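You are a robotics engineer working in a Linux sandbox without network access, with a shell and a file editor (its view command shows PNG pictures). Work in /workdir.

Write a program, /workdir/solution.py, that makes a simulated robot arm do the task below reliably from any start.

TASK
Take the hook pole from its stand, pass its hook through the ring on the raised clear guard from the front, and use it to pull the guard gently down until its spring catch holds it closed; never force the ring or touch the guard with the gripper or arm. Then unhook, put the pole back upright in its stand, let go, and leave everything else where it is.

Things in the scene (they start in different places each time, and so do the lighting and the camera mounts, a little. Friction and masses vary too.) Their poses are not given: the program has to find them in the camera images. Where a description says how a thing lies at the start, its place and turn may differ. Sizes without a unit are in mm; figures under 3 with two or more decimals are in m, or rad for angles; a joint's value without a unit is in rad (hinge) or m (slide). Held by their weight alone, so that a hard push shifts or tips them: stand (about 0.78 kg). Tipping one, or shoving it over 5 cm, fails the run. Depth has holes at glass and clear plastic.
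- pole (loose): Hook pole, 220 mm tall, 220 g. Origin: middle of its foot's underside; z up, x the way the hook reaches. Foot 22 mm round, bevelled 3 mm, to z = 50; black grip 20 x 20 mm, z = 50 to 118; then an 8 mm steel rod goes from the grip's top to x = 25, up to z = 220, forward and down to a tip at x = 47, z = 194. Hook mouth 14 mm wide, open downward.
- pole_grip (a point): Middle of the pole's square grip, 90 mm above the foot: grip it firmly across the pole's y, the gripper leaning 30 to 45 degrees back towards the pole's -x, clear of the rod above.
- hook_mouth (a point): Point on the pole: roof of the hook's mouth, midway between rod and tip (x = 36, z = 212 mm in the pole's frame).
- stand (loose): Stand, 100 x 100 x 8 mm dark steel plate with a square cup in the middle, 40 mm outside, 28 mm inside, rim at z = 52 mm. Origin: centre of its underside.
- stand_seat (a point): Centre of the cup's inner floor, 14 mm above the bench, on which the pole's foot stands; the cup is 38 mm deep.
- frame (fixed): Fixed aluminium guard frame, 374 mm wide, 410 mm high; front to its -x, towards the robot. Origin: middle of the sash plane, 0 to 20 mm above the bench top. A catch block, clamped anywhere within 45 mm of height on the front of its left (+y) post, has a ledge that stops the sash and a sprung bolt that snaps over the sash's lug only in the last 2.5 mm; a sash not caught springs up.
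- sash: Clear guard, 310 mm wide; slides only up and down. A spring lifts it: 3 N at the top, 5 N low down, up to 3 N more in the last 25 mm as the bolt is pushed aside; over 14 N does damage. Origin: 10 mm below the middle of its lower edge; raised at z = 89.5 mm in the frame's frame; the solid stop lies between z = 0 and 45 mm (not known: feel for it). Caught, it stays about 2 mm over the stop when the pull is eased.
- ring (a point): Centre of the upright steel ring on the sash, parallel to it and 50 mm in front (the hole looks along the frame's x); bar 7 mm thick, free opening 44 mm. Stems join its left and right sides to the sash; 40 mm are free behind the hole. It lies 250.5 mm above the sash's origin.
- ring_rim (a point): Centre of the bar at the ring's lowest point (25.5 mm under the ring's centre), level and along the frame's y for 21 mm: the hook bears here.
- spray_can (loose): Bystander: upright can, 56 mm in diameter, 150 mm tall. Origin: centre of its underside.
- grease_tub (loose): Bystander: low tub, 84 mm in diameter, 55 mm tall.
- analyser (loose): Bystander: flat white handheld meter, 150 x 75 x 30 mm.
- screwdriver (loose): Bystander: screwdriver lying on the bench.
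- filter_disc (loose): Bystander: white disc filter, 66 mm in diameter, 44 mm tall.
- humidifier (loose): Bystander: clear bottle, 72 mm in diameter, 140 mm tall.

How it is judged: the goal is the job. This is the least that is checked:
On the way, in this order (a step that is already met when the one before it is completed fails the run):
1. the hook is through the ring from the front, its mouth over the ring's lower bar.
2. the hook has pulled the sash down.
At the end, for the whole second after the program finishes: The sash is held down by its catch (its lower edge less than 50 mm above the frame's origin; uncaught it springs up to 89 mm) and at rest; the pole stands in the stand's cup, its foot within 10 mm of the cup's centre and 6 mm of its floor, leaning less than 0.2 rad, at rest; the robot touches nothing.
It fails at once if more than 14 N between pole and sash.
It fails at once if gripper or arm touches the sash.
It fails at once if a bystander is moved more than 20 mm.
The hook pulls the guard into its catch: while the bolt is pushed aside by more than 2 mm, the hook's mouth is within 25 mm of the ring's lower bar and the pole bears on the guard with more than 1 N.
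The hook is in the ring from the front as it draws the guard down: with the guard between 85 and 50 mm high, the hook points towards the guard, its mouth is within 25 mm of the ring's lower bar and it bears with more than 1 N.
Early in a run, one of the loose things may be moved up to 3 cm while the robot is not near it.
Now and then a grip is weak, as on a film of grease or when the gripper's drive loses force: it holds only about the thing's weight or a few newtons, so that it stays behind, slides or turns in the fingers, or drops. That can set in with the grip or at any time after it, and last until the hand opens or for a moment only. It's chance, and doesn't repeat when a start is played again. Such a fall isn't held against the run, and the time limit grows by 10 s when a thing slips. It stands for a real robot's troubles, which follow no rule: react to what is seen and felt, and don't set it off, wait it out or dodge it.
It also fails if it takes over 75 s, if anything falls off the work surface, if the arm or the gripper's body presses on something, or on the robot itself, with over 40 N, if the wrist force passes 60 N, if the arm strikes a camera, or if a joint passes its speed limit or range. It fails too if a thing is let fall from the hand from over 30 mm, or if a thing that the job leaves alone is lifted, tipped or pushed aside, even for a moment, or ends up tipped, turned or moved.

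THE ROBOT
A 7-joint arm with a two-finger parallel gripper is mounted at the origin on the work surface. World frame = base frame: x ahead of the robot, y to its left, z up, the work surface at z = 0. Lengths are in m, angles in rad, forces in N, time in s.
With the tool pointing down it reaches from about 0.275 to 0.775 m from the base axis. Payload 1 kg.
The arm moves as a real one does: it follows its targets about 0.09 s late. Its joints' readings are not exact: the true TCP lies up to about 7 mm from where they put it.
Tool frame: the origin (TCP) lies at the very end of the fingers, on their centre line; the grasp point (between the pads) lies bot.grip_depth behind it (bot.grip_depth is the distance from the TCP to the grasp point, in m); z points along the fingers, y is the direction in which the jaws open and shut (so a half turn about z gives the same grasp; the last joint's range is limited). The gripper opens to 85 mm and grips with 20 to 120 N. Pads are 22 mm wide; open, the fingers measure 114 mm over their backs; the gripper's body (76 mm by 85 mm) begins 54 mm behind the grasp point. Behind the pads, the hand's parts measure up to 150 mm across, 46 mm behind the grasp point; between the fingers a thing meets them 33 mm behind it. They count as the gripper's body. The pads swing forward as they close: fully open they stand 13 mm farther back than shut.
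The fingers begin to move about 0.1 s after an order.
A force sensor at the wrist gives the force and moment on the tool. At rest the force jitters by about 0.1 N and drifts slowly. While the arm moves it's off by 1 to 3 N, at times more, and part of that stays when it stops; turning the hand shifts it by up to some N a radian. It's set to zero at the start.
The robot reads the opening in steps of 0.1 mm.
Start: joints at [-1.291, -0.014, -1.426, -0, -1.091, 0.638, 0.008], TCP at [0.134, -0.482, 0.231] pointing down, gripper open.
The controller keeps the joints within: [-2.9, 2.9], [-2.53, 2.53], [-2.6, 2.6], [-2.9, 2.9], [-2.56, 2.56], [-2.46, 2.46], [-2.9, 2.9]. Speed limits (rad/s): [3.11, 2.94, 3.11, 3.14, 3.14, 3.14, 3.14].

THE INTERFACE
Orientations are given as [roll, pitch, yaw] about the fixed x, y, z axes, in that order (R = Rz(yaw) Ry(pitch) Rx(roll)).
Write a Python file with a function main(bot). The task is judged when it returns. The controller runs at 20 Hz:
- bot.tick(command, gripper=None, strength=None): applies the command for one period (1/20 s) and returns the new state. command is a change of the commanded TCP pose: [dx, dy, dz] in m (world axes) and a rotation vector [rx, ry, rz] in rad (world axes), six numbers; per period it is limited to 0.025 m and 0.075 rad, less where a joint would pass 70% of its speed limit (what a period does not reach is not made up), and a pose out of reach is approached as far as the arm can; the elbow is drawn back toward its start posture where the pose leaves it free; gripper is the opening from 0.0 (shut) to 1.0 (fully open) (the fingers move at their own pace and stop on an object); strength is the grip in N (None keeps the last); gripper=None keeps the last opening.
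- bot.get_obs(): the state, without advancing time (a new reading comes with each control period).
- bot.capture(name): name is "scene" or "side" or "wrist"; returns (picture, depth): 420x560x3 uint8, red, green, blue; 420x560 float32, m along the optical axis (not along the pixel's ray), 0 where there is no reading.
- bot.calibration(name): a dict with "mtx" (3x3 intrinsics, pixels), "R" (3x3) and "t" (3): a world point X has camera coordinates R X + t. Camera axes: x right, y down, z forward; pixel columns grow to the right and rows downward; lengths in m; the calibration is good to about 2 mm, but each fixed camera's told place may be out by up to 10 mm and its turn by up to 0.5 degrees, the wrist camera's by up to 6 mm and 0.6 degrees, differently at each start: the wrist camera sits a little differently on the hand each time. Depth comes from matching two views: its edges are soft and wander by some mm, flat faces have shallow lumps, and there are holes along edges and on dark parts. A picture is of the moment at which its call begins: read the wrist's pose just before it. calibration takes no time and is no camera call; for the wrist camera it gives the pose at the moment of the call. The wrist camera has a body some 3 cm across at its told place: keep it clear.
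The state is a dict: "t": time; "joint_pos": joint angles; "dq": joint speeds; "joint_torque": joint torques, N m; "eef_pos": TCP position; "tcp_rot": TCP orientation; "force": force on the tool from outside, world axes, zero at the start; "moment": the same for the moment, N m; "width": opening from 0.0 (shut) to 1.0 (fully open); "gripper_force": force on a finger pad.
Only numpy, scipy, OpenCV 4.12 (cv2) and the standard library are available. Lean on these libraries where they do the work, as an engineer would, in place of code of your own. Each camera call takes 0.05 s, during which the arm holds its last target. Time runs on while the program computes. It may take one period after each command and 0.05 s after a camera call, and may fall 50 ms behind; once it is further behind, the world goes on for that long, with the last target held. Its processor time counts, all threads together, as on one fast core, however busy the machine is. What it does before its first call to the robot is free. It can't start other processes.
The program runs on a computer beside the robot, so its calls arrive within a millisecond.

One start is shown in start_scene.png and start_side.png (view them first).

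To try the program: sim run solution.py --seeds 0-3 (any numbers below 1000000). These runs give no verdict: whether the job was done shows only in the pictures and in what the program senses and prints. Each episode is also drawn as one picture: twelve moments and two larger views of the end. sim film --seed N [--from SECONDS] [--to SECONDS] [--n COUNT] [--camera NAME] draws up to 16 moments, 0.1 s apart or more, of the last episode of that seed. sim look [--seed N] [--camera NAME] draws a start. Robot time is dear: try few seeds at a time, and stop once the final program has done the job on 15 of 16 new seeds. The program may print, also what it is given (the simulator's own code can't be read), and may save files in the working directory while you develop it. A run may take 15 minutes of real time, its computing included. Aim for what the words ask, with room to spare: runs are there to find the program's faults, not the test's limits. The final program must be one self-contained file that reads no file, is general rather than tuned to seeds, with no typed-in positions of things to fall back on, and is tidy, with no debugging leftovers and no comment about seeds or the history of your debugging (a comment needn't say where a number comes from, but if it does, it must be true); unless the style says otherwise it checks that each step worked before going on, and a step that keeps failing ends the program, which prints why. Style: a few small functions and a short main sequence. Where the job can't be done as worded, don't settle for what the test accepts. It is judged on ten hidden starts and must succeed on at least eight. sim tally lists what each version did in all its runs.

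View /workdir/start_scene.png

View /workdir/start_side.png

```bash
cd /workdir; ls -la; sim --help; nproc; python3 -c "import matplotlib; print(1)"; python3 -V
```

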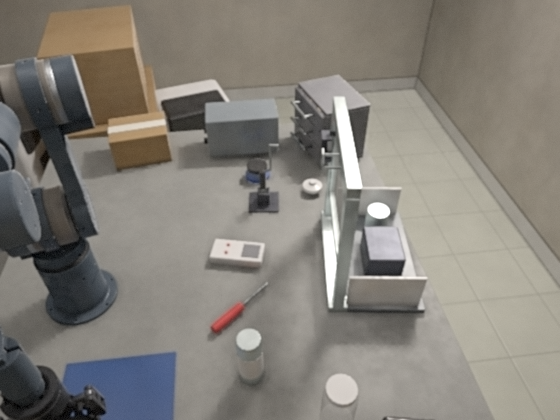

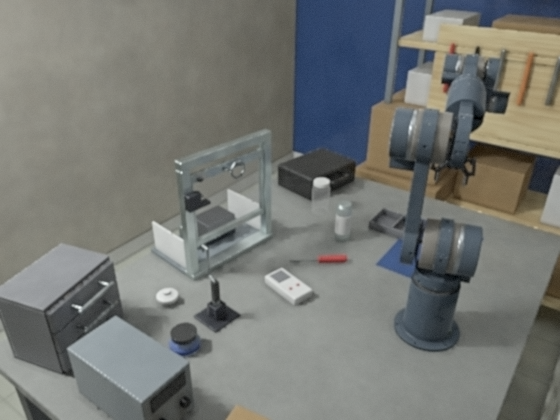

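```text
total 576
drwxr-xr-x  3 agent agent   4096 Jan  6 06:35 .
drwxr-xr-x 23 root  root    4096 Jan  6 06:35 ..
drwxr-xr-x  2 agent agent   4096 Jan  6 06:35 pics
-rw-r--r--  1 agent agent 281320 Jan  1  1970 start_scene.png
-rw-r--r--  1 agent agent 293606 Jan  1  1970 start_side.png
usage: sim [-h] {run,look,film,tally} ...

positional arguments:
  {run,look,film,tally}

options:
  -h, --help            show this help message and exit
4
Python 3.13.15
Traceback (most recent call last):
  File "<string>", line 1, in <module>
    import matplotlib; print(1)
    ^^^^^^^^^^^^^^^^^
ModuleNotFoundError: No module named 'matplotlib'
```

```bash
cd /workdir; sim run --help; sim look --help; sim film --help; sim tally; ls pics
cat > cap.py <<'E'
import numpy as np, pickle, os, glob
def main(bot):
    d={'obs':bot.get_obs(),'gd':bot.grip_depth}
    for n in ('scene','side','wrist'):
        c=bot.calibration(n); d[n]=(*bot.capture(n),c)
    print(d['obs'],d['gd'],[d[n][2] for n in ('scene','side','wrist')], [a for a in dir(bot) if a[0]!='_'])
    import time
    pickle.dump(d,open('/workdir/data/c_%d.pkl'%(time.time()*1000),'wb'))
E
mkdir -p data; time sim run cap.py --seeds 0; ls data pics
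```

```text
usage: sim run [-h] [--seeds SEEDS] [--film] program

positional arguments:
  program

options:
  -h, --help     show this help message and exit
  --seeds SEEDS
  --film
usage: sim look [-h] [--seed SEED] [--camera CAMERA]

options:
  -h, --help       show this help message and exit
  --seed SEED
  --camera CAMERA
usage: sim film [-h] [--seed SEED] [--from START] [--to STOP] [--n N]
                [--camera CAMERA]

options:
  -h, --help       show this help message and exit
  --seed SEED
  --from START
  --to STOP
  --n N
  --camera CAMERA
no runs yet
seed 0: ran (1.45 s)
  peaks (forces smoothed over 0.04 s; joint_speed as a share of its limit): {'wrist_N': 0.06, 'joint_speed': 0.0}
  printed:
    {'t': 0.0, 'joint_pos': array([-1.29141265e+00, -1.37521390e-02, -1.42673965e+00,  6.02605230e-05,
           -1.09149160e+00,  6.38363942e-01,  7.62415348e-03]), 'dq': array([-0.00087177, -0.00036556, -0.00010734,  0.00012411, -0.0005128 ,
            0.00059654, -0.00019871]), 'joint_torque': array([-1.48165911e-02, -3.56732687e+01,  3.65239350e+01, -1.06789055e+00,
            1.89574736e+00,  2.55145199e-02,  1.40224287e-02]), 'eef_pos': array([ 0.13416149, -0.48133254,  0.23069971]), 'tcp_rot': array([-3.14154268e+00,  1.25081409e-03, -1.29902727e+00]), 'force': array([0., 0., 0.]), 'moment': array([-0.00288492, -0.00186607, -0.00433938]), 'gripper_force': 0.0, 'width': 1.0004683840749415} 0.0187 [{'mtx': array([[453.78375057,   0.        , 276.12608965],
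           [  0.        , 453.78375057, 209.80014714],
           [  0.        ,   0.        ,   1.        ]]), 'R': array([[ 0.99284353, -0.11934494, -0.0043029 ],
           [-0.08653008, -0.69408618, -0.7146726 ],
           [ 0.08230598,  0.70993039, -0.6994459 ]]), 't': array([-0.50785688,  0.20243167,  1.25971108])}, {'mtx': array([[486.62820691,   0.        , 281.45701305],
           [  0.        , 486.62820691, 210.63581832],
           [  0.        ,   0.        ,   1.        ]]), 'R': array([[-0.80121424, -0.59814492,  0.01668545],
           [-0.30944435,  0.39031159, -0.86712229],
           [ 0.51215226, -0.69991394, -0.49781576]]), 't': array([0.41832978, 0.33678054, 1.411238  ])}, {'mtx': array([[320.31693791,   0.        , 279.78217556],
           [  0.        , 320.31693791, 211.3910921 ],
           [  0.        ,   0.        ,   1.        ]]), 'R': array([[-9.63152530e-01, -2.68955732e-01, -1.33777720e-04],
           [-2.56650300e-01,  9.18936811e-01,  2.99475810e-01],
           [-8.04228023e-02,  2.88475218e-01, -9.54103884e-01]]), 't': array([-0.00200913,  0.43854145,  0.52881707])}] ['Unreachable', 'calibration', 'capture', 'get_obs', 'grip_depth', 'tick']
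1 run
data:
c_1799217336782.pkl

pics:

real	0m3.361s
user	0m0.032s
sys	0m0.000s
```

```bash
cd /workdir; sed -i '/print(/d' cap.py; rm data/*; for s in 0 1 2 3 4 5 6 7 8 9 10 11; do sim run cap.py --seeds $s >/dev/null; mv data/c_* data/s$s.pkl; done; ls data pics
cat > v.py <<'E'
import pickle,cv2,numpy as np
for n in('scene','side'):
    ims=[pickle.load(open(f'data/s{s}.pkl','rb'))[n][0][...,::-1] for s in range(12)]
    cv2.imwrite(f'm_{n}.png',np.vstack([np.hstack(ims[i:i+3]) for i in range(0,12,3)]))
d=pickle.load(open('data/s0.pkl','rb'))
r=[]
for n in('scene','side','wrist'):
    z=d[n][1]; c=cv2.applyColorMap(np.uint8(np.clip(z/(2.2 if n!='wrist' else .6),0,1)*255),cv2.COLORMAP_TURBO);c[z==0]=0
    r.append(np.vstack([d[n][0][...,::-1],c]))
cv2.imwrite('m.png',np.hstack(r))
E
python3 v.py
```

View /workdir/m_scene.png

View /workdir/m_side.png

View /workdir/m.png

```text
data:
s0.pkl
s1.pkl
s10.pkl
s11.pkl
s2.pkl
s3.pkl
s4.pkl
s5.pkl
s6.pkl
s7.pkl
s8.pkl
s9.pkl

pics:
```

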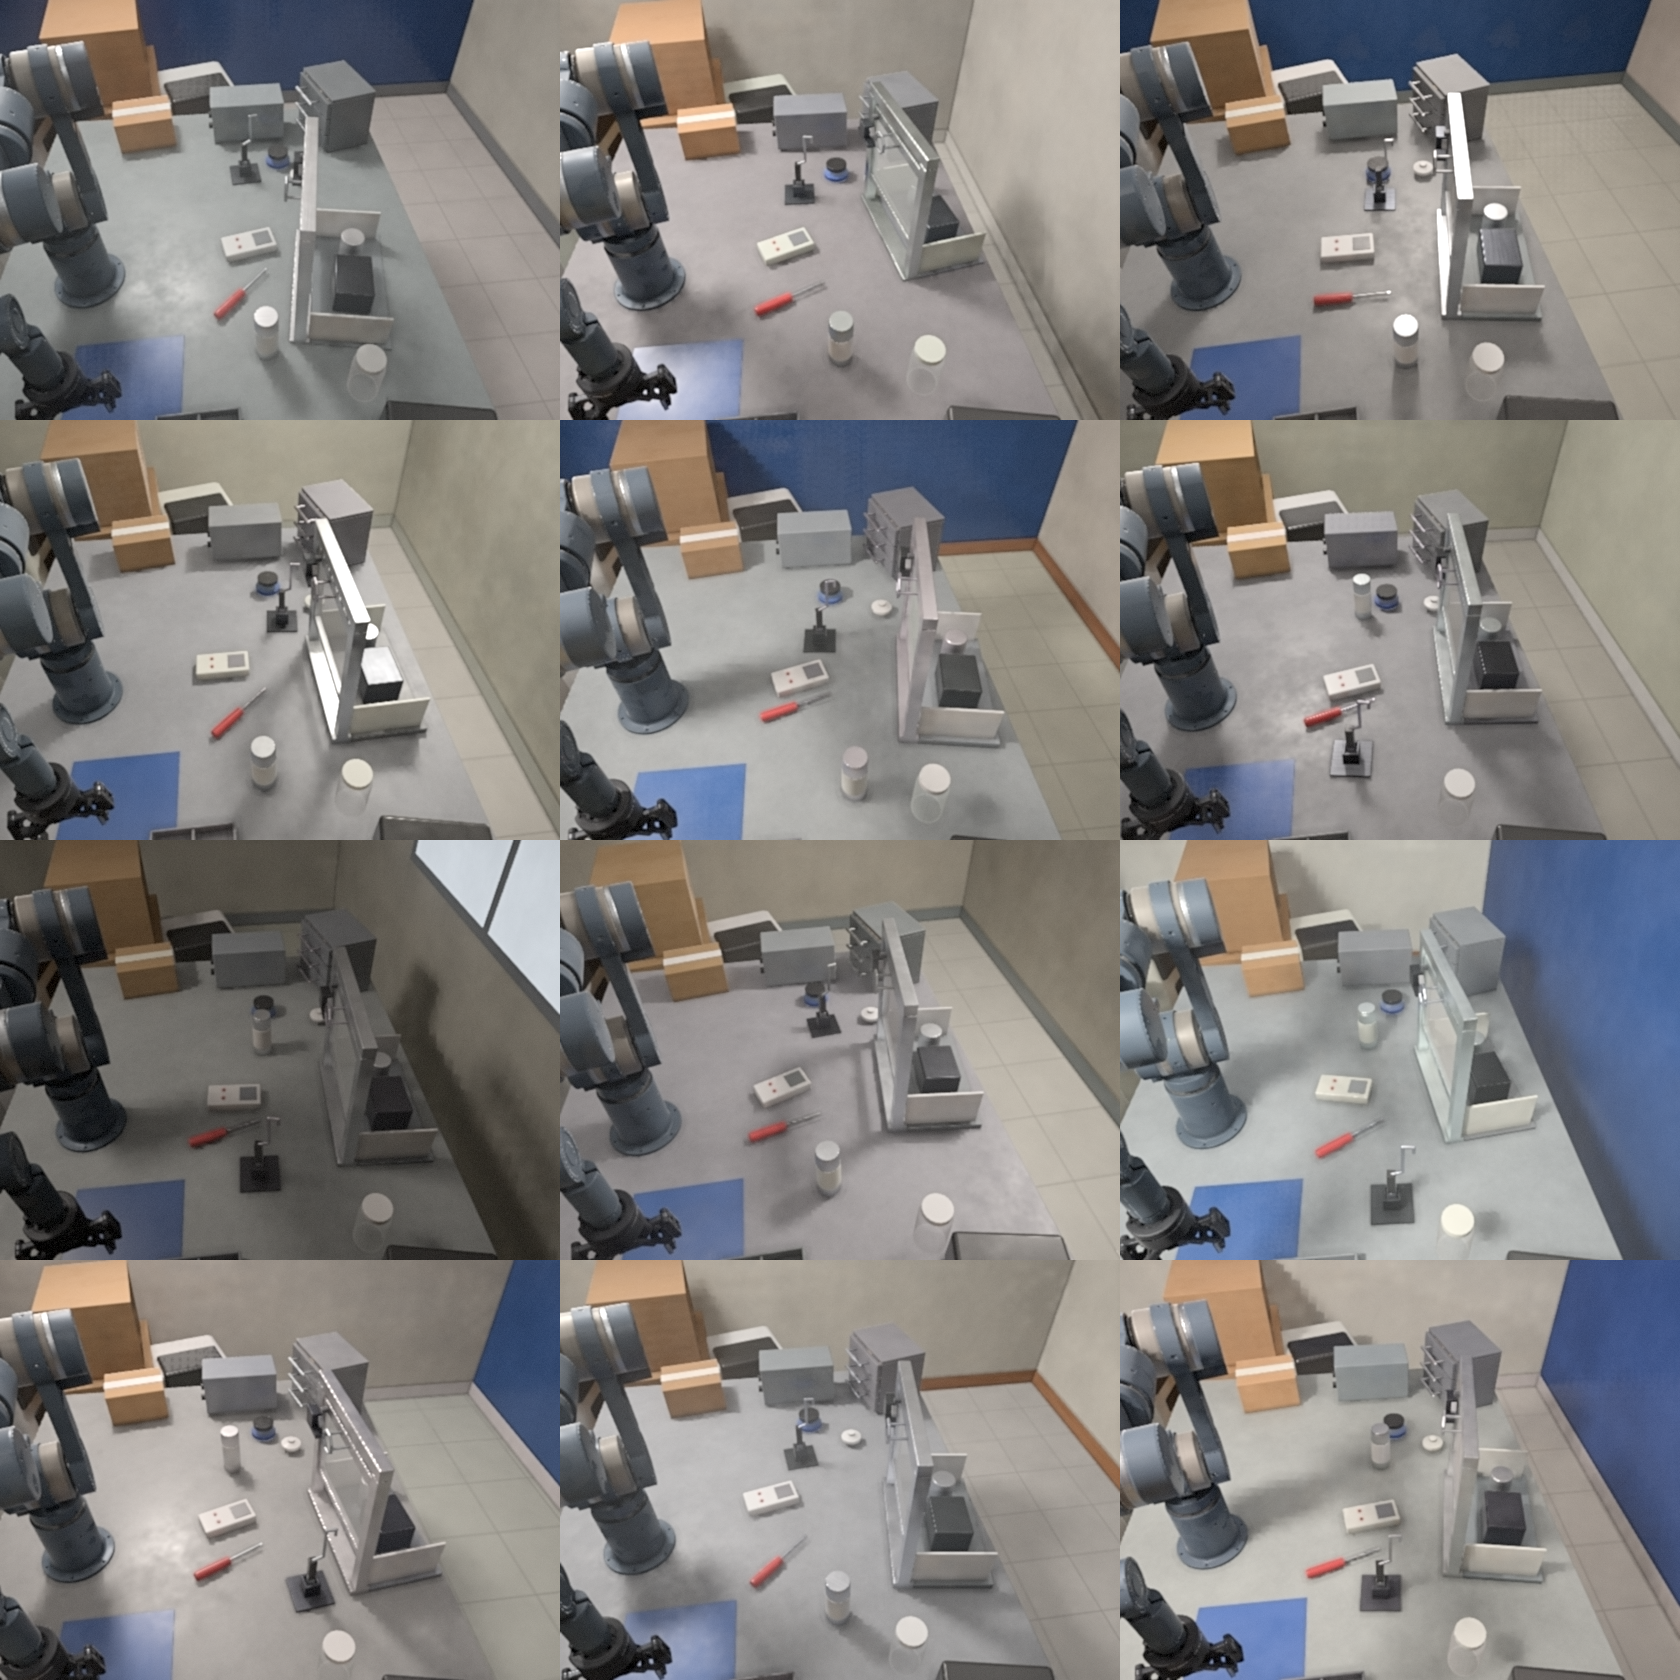

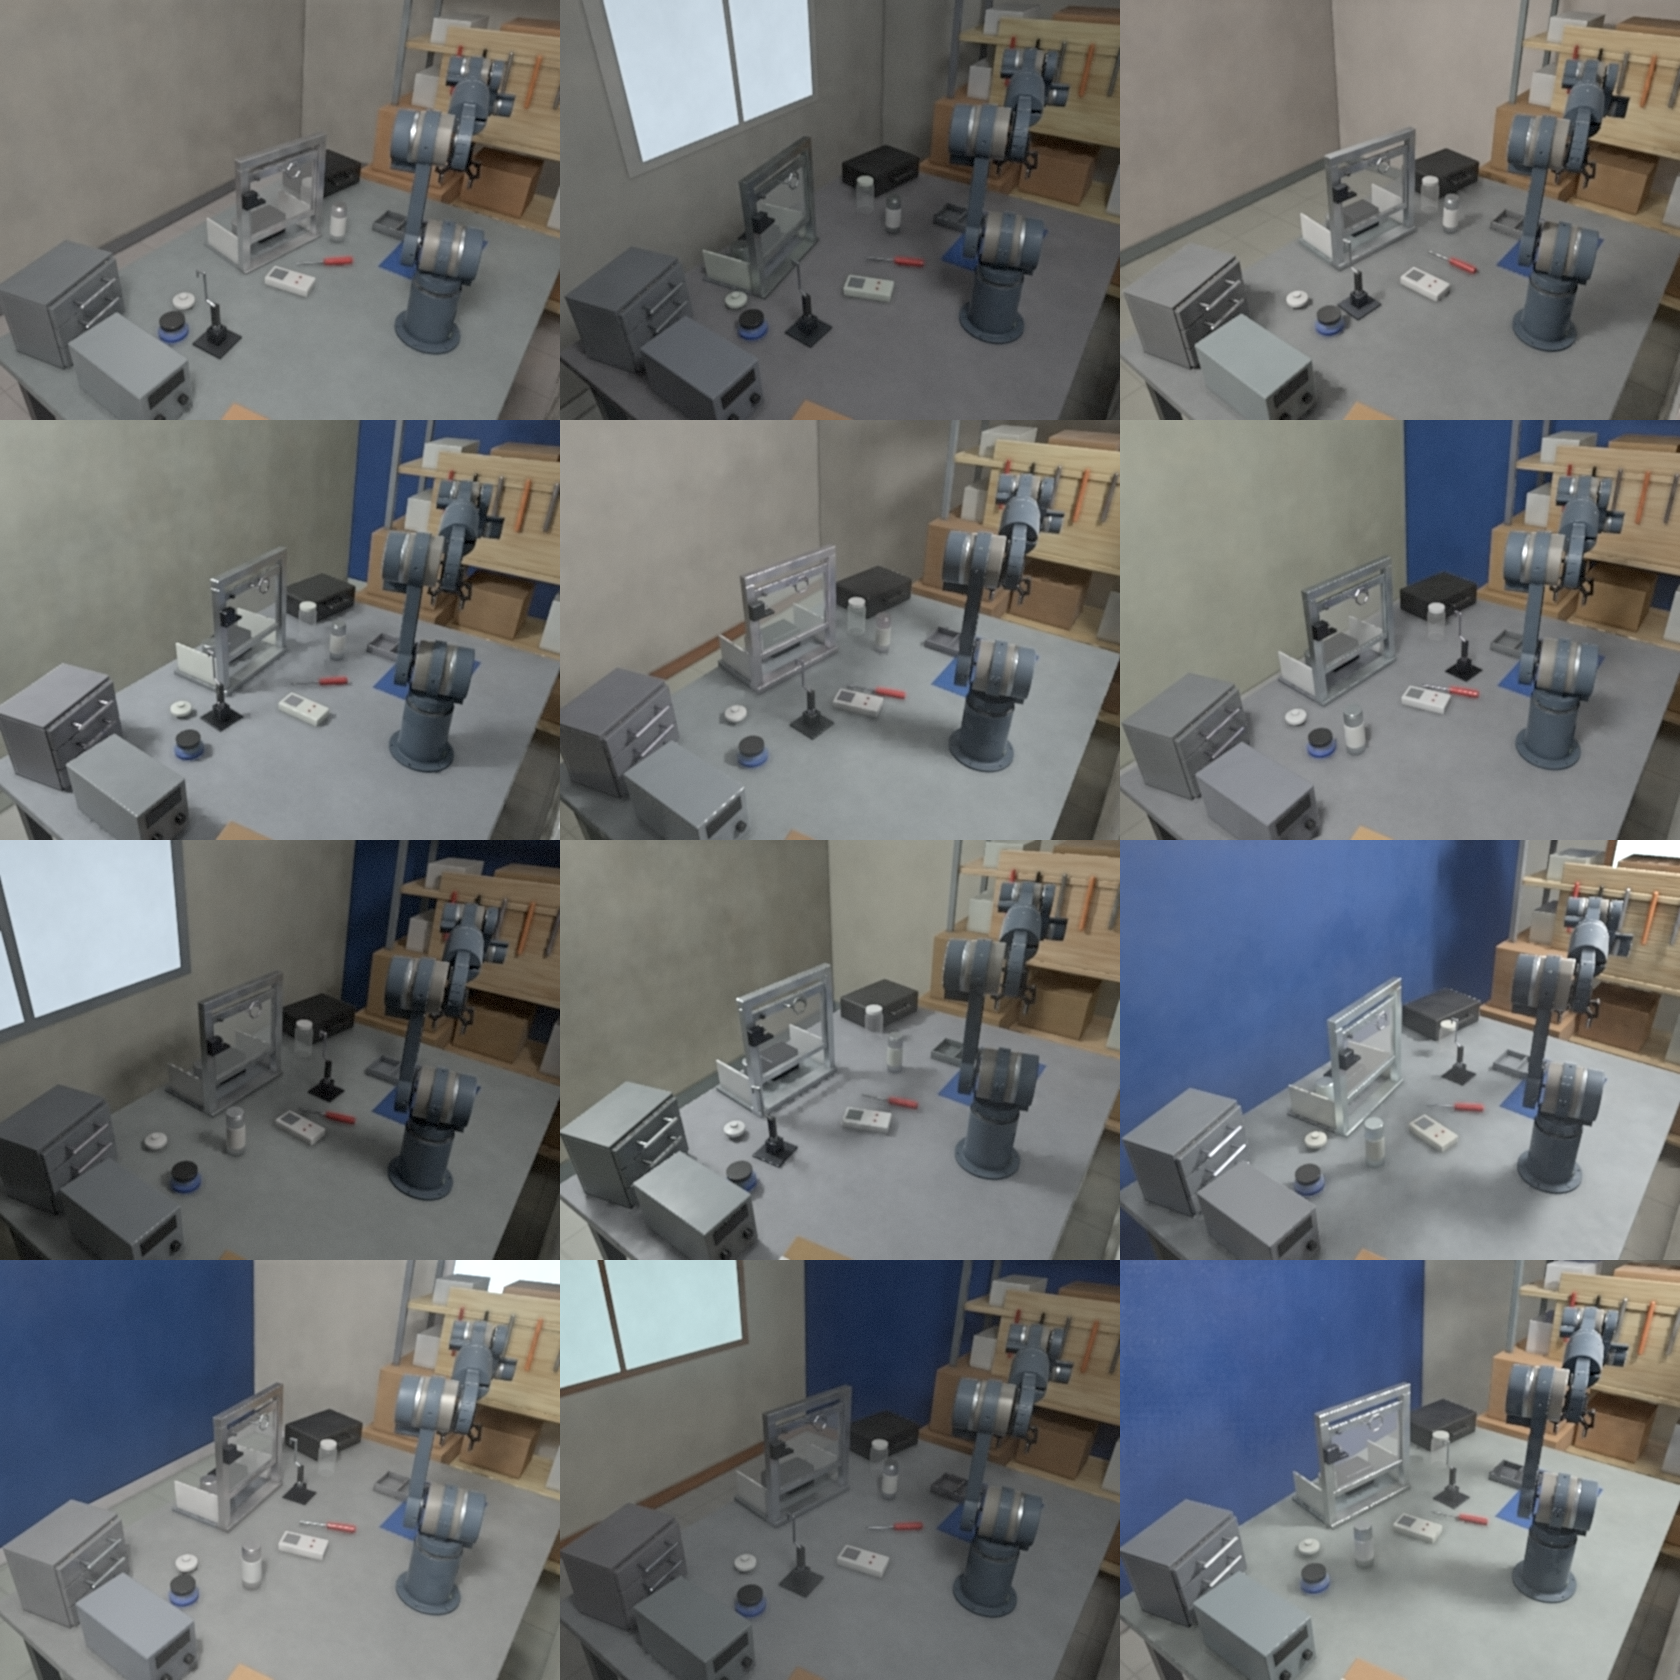

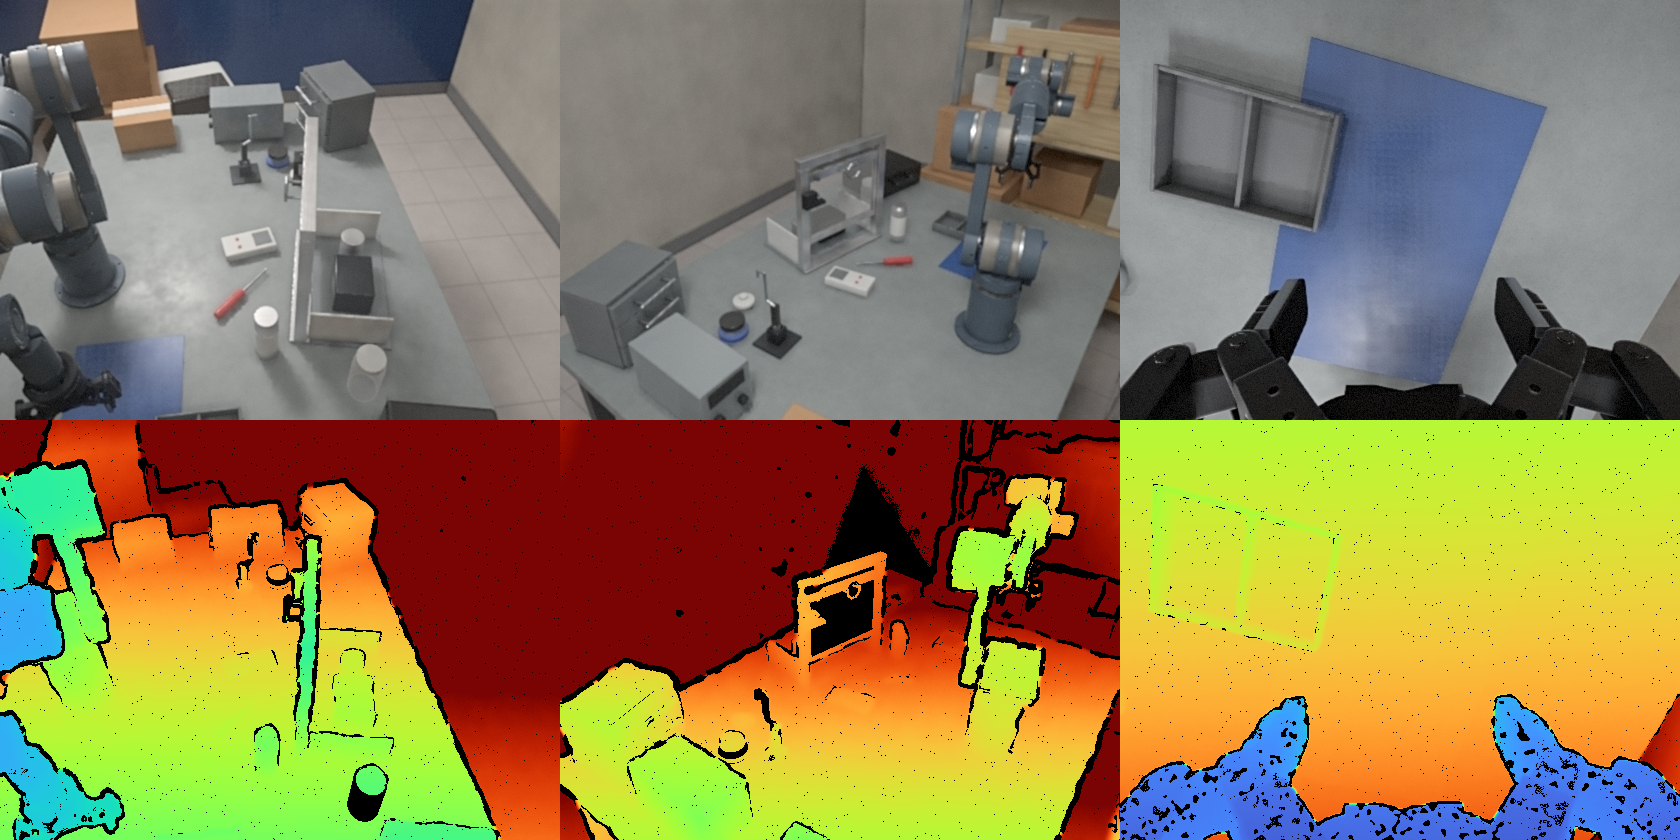

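```bash
cd /workdir; cat > v.py <<'E'
import pickle,cv2,numpy as np
def cloud(im,z,c):
    v,u=np.nonzero(z>0);K=c['mtx'];d=z[v,u]
    P=np.c_[(u-K[0,2])/K[0,0]*d,(v-K[1,2])/K[1,1]*d,d]
    return (P-c['t'])@c['R'],im[v,u]
ims=[]
for s in range(12):
    d=pickle.load(open(f'data/s{s}.pkl','rb'))
    P=np.vstack([cloud(*d[n])[0] for n in('scene','side')])
    P=P[(P[:,2]>.012)&(P[:,2]<.5)&(P[:,0]>.15)&(P[:,0]<.95)&(abs(P[:,1])<.6)]
    P=P[np.argsort(P[:,2])]
    im=np.zeros((400,600),np.uint8); im[((.95-P[:,0])*500).astype(int),((.6-P[:,1])*500).astype(int)]=P[:,2]*500+5
    c=cv2.applyColorMap(im,cv2.COLORMAP_TURBO);c[im==0]=255;c[0]=0;c[:,0]=0;ims.append(c)
    T=P[(P[:,2]>.385)&(P[:,0]>.4)];print(s,np.median(T,0),np.percentile(T[:,2],[50,90]))
    if s==0:
        for n in('scene','side'):print(-d[n][2]['R'].T@d[n][2]['t'])
    from scipy.spatial.transform import Rotation as Ro
    Rt=Ro.from_euler('xyz',d['obs']['tcp_rot']).as_matrix();c=d['wrist'][2]
    print('   ',(Rt.T@(-c['R'].T@c['t']-d['obs']['eef_pos'])).round(4),(c['R']@Rt)[2].round(3),c['mtx'][0])
cv2.imwrite('m.png',np.vstack([np.hstack(ims[i:i+3]) for i in range(0,12,3)]))
E
python3 v.py
```

View /workdir/m.png

```text
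0 [ 0.56818757 -0.11770776  0.41425412] [0.41425412 0.41783112]
[ 0.4180571  -0.8144123   1.02358686]
[-0.28338213  1.10651763  0.98758642]
    [ 0.0769  0.0018 -0.1426] [-0.298  0.     0.954] [320.31693791   0.         279.78217556]
1 [0.68001302 0.0984522  0.4013228 ] [0.4013228  0.41045906]
    [ 0.0769  0.0018 -0.1426] [-0.298  0.     0.954] [320.31693791   0.         279.78217556]
2 [ 0.66411917 -0.04220679  0.41941443] [0.41941443 0.42843408]
    [ 0.0769  0.0018 -0.1426] [-0.298  0.     0.955] [320.31693791   0.         279.78217556]
3 [ 0.65071665 -0.06861836  0.41811725] [0.41811725 0.42521455]
    [ 0.0769  0.0018 -0.1426] [-0.298  0.     0.954] [320.31693791   0.         279.78217556]
4 [ 0.68204031 -0.05200443  0.42577871] [0.42577871 0.43361314]
    [ 0.0769  0.0018 -0.1426] [-0.298  0.     0.954] [320.31693791   0.         279.78217556]
5 [0.6832307  0.02824243 0.41007447] [0.41007447 0.41482065]
    [ 0.0769  0.0018 -0.1426] [-0.298  0.     0.954] [320.31693791   0.         279.78217556]
6 [ 0.67111157 -0.0453189   0.41772758] [0.41772758 0.42252064]
    [ 0.0769  0.0018 -0.1426] [-0.298  0.     0.955] [320.31693791   0.         279.78217556]
7 [0.67575942 0.03373105 0.41809219] [0.41809219 0.42453959]
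    [ 0.0769  0.0018 -0.1426] [-0.298  0.     0.954] [320.31693791   0.         279.78217556]
8 [0.62696828 0.02086742 0.40586712] [0.40586712 0.41548876]
    [ 0.0769  0.0018 -0.1426] [-0.298  0.     0.955] [320.31693791   0.         279.78217556]
9 [ 0.68863082 -0.06262637  0.42007098] [0.42007098 0.42835905]
    [ 0.0769  0.0018 -0.1426] [-0.298  0.     0.954] [320.31693791   0.         279.78217556]
10 [ 0.68978474 -0.07069862  0.423213  ] [0.423213   0.43345151]
    [ 0.0769  0.0018 -0.1426] [-0.298  0.     0.954] [320.31693791   0.         279.78217556]
11 [ 0.65010014 -0.03473293  0.41481999] [0.41481999 0.41905653]
    [ 0.0769  0.0018 -0.1426] [-0.298  0.     0.955] [320.31693791   0.         279.78217556]
```

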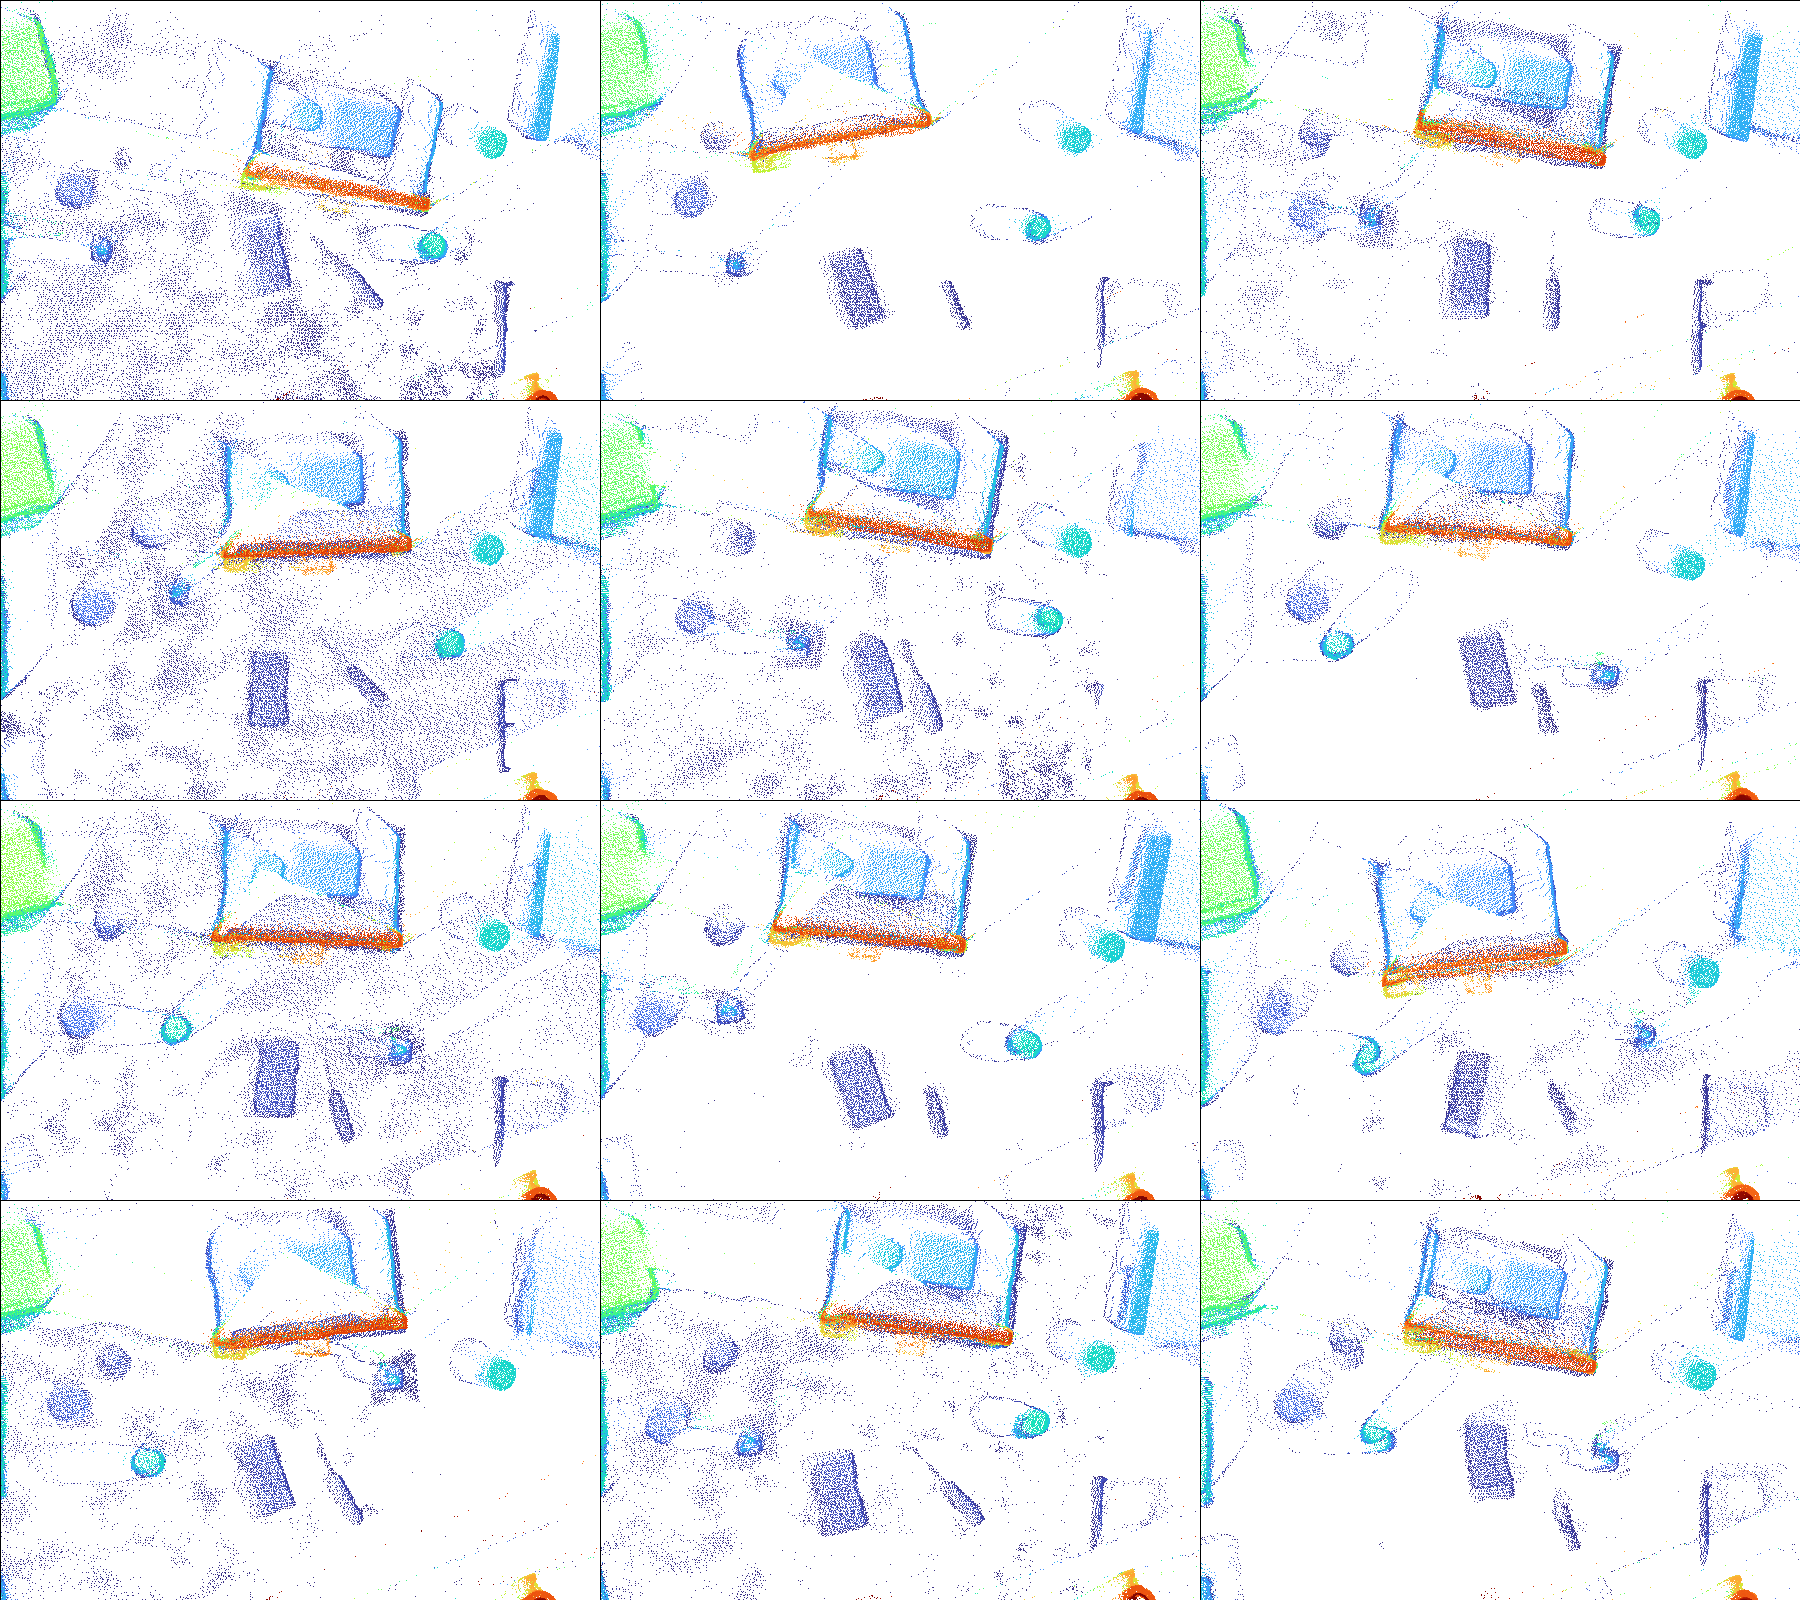

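```bash
cd /workdir; cat > base.py <<'E'
import cv2
import numpy as np
from scipy import ndimage
from scipy.optimize import least_squares
from scipy.spatial.transform import Rotation as Rot

DT = 0.05
LEAN = np.radians(44)
def pose(p=(0, 0, 0), rotvec=(0, 0, 0)):
    T = np.eye(4)
    T[:3, :3], T[:3, 3] = Rot.from_rotvec(rotvec).as_matrix(), p
    return T
def apply(T, pts):
    return np.asarray(pts) @ T[:3, :3].T + T[:3, 3]
inv = np.linalg.inv
def yaw_of(T): return np.arctan2(T[1,0],T[0,0])
class View:
    def __init__(self, rgb, depth, cal):
        self.rgb, self.depth, self.K = rgb, depth, cal["mtx"]
        self.grey = cv2.cvtColor(rgb, cv2.COLOR_RGB2GRAY).astype(np.float32)
        T = np.eye(4); T[:3,:3], T[:3,3] = cal["R"], cal["t"]
        self.pose = inv(T)
    def project(self, pts):
        c = apply(inv(self.pose), pts)
        return c[..., :2] / c[..., 2:] * self.K[0, 0] + self.K[:2, 2], c[..., 2]
    def sample(self, image, pts, order=1):
        uv, _ = self.project(pts)
        return ndimage.map_coordinates(image, [uv[..., 1], uv[..., 0]], order=order, mode="nearest")
    def cloud(self, mask=True):
        v, u = np.nonzero((self.depth > 0) & mask)
        rays = np.c_[(np.c_[u, v] - self.K[:2, 2]) / self.K[0, 0], np.ones(len(u))]
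        return apply(self.pose, rays * self.depth[v, u, None])

def find_frame(views):
    pts = np.vstack([v.cloud() for v in views])
    pts = pts[(abs(pts[:, 2] - 0.41) < 0.03) & (pts[:, 0] > 0.4) & (np.hypot(pts[:,0],pts[:,1]) < 0.95)][:, :2]
    for band in (0.06, 0.025):
        dx, dy, x, y = cv2.fitLine(pts.astype(np.float32), cv2.DIST_L1, 0, 1e-3, 1e-3).ravel()
        along = np.array([dx, dy]) * np.sign(dy)
        normal = np.array([along[1], -along[0]])
        pts = pts[abs((pts - (x, y)) @ normal) < band]
    ends = np.percentile(pts @ along, [1, 99])
    mid = along * ends.mean() + normal * np.median(pts @ normal)
    return pose([*mid, 0.01], [0, 0, np.arctan2(normal[1], normal[0])]), np.diff(ends)[0]

def find_stand(views, frame):
    xy = np.mgrid[0.2:0.8:0.005, -0.55:0.55:0.005].reshape(2, -1).T
    local = apply(inv(frame), np.c_[xy, np.zeros(len(xy))])
    xy = xy[((local[:,0]<-0.03)|(abs(local[:,1])>0.22))&(np.hypot(*xy.T)<0.8)]
    axis = np.stack([np.c_[xy, np.full(len(xy), z)] for z in (0.03, 0.05, 0.07, 0.09, 0.105)])
    scores = []
    for v in views:
        shade = np.log(cv2.GaussianBlur(v.grey, (0, 0), 0.8) + 5)
        side = np.cross(axis[2:] - v.pose[:3, 3], [0, 0, 1])
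        side *= 0.028 / np.linalg.norm(side, axis=-1, keepdims=True)
        flank = np.minimum(v.sample(shade, axis[2:] + side).mean(0), v.sample(shade, axis[2:] - side).mean(0))
        scores.append(flank - v.sample(shade, axis).mean(0))
    s=np.sum(scores,0)+np.min(scores,0)
    out=[]
    for _ in range(2):
        i=s.argmax(); out.append((xy[i],s[i])); s[np.hypot(*(xy-xy[i]).T)<0.06]=-9
    return out
E
cat > v.py <<'E'
from base import *
import pickle,time
for s in range(12):
    d=pickle.load(open(f'data/s{s}.pkl','rb'))
    t=time.time();vs=[View(*d[n]) for n in('scene','side')]
    F,w=find_frame(vs);print(s,F[:2,3].round(3),round(yaw_of(F),3),round(w,3),find_stand(vs,F),round(time.time()-t,2))
ims=[cv2.resize(pickle.load(open(f'data/s{s}.pkl','rb'))['wrist'][0][250:,100:460,::-1],None,fx=2,fy=2) for s in range(8)]
cv2.imwrite('m.png',np.vstack([np.hstack(ims[i:i+2]) for i in range(0,8,2)]))
E
python3 v.py
```

View /workdir/m.png

```text
0 [ 0.575 -0.076] -0.187 0.367 [(array([0.45 , 0.405]), np.float32(2.3245735)), (array([0.61 , 0.285]), np.float32(0.74790096))] 0.08
1 [0.674 0.118] 0.179 0.362 [(array([0.42 , 0.335]), np.float32(2.843966)), (array([0.555, 0.42 ]), np.float32(1.020565))] 0.08
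2 [ 0.666 -0.023] -0.186 0.38 [(array([0.5 , 0.28]), np.float32(1.6255836)), (array([0.495, 0.19 ]), np.float32(1.2074819))] 0.08
3 [ 0.648 -0.036] 0.048 0.373 [(array([0.565, 0.235]), np.float32(2.5326943)), (array([0.53 , 0.405]), np.float32(0.8640747))] 0.07
4 [ 0.69  -0.001] -0.178 0.368 [(array([0.46, 0.22]), np.float32(2.2485456)), (array([0.525, 0.415]), np.float32(0.792469))] 0.08
5 [0.682 0.042] -0.075 0.37 [(array([ 0.4  , -0.215]), np.float32(2.8632329)), (array([ 0.36, -0.13]), np.float32(1.1668904))] 0.08
6 [ 0.67  -0.015] -0.031 0.377 [(array([ 0.445, -0.185]), np.float32(2.5110285)), (array([ 0.47, -0.24]), np.float32(1.2785459))] 0.08
7 [0.675 0.061] -0.102 0.381 [(array([0.53, 0.35]), np.float32(1.9638481)), (array([ 0.275, -0.49 ]), np.float32(1.3053122))] 0.07
8 [0.623 0.05 ] 0.134 0.37 [(array([ 0.465, -0.29 ]), np.float32(1.1165929)), (array([ 0.24 , -0.495]), np.float32(0.82332754))] 0.07
9 [ 0.682 -0.025] 0.113 0.38 [(array([ 0.595, -0.175]), np.float32(2.2306027)), (array([0.71, 0.35]), np.float32(0.76143265))] 0.07
10 [ 0.693 -0.034] -0.124 0.38 [(array([0.465, 0.3  ]), np.float32(1.7839084)), (array([0.53 , 0.465]), np.float32(0.69408655))] 0.08
11 [ 0.658 -0.002] -0.219 0.386 [(array([ 0.44, -0.19]), np.float32(1.3627648)), (array([0.54 , 0.415]), np.float32(0.77000046))] 0.08
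```

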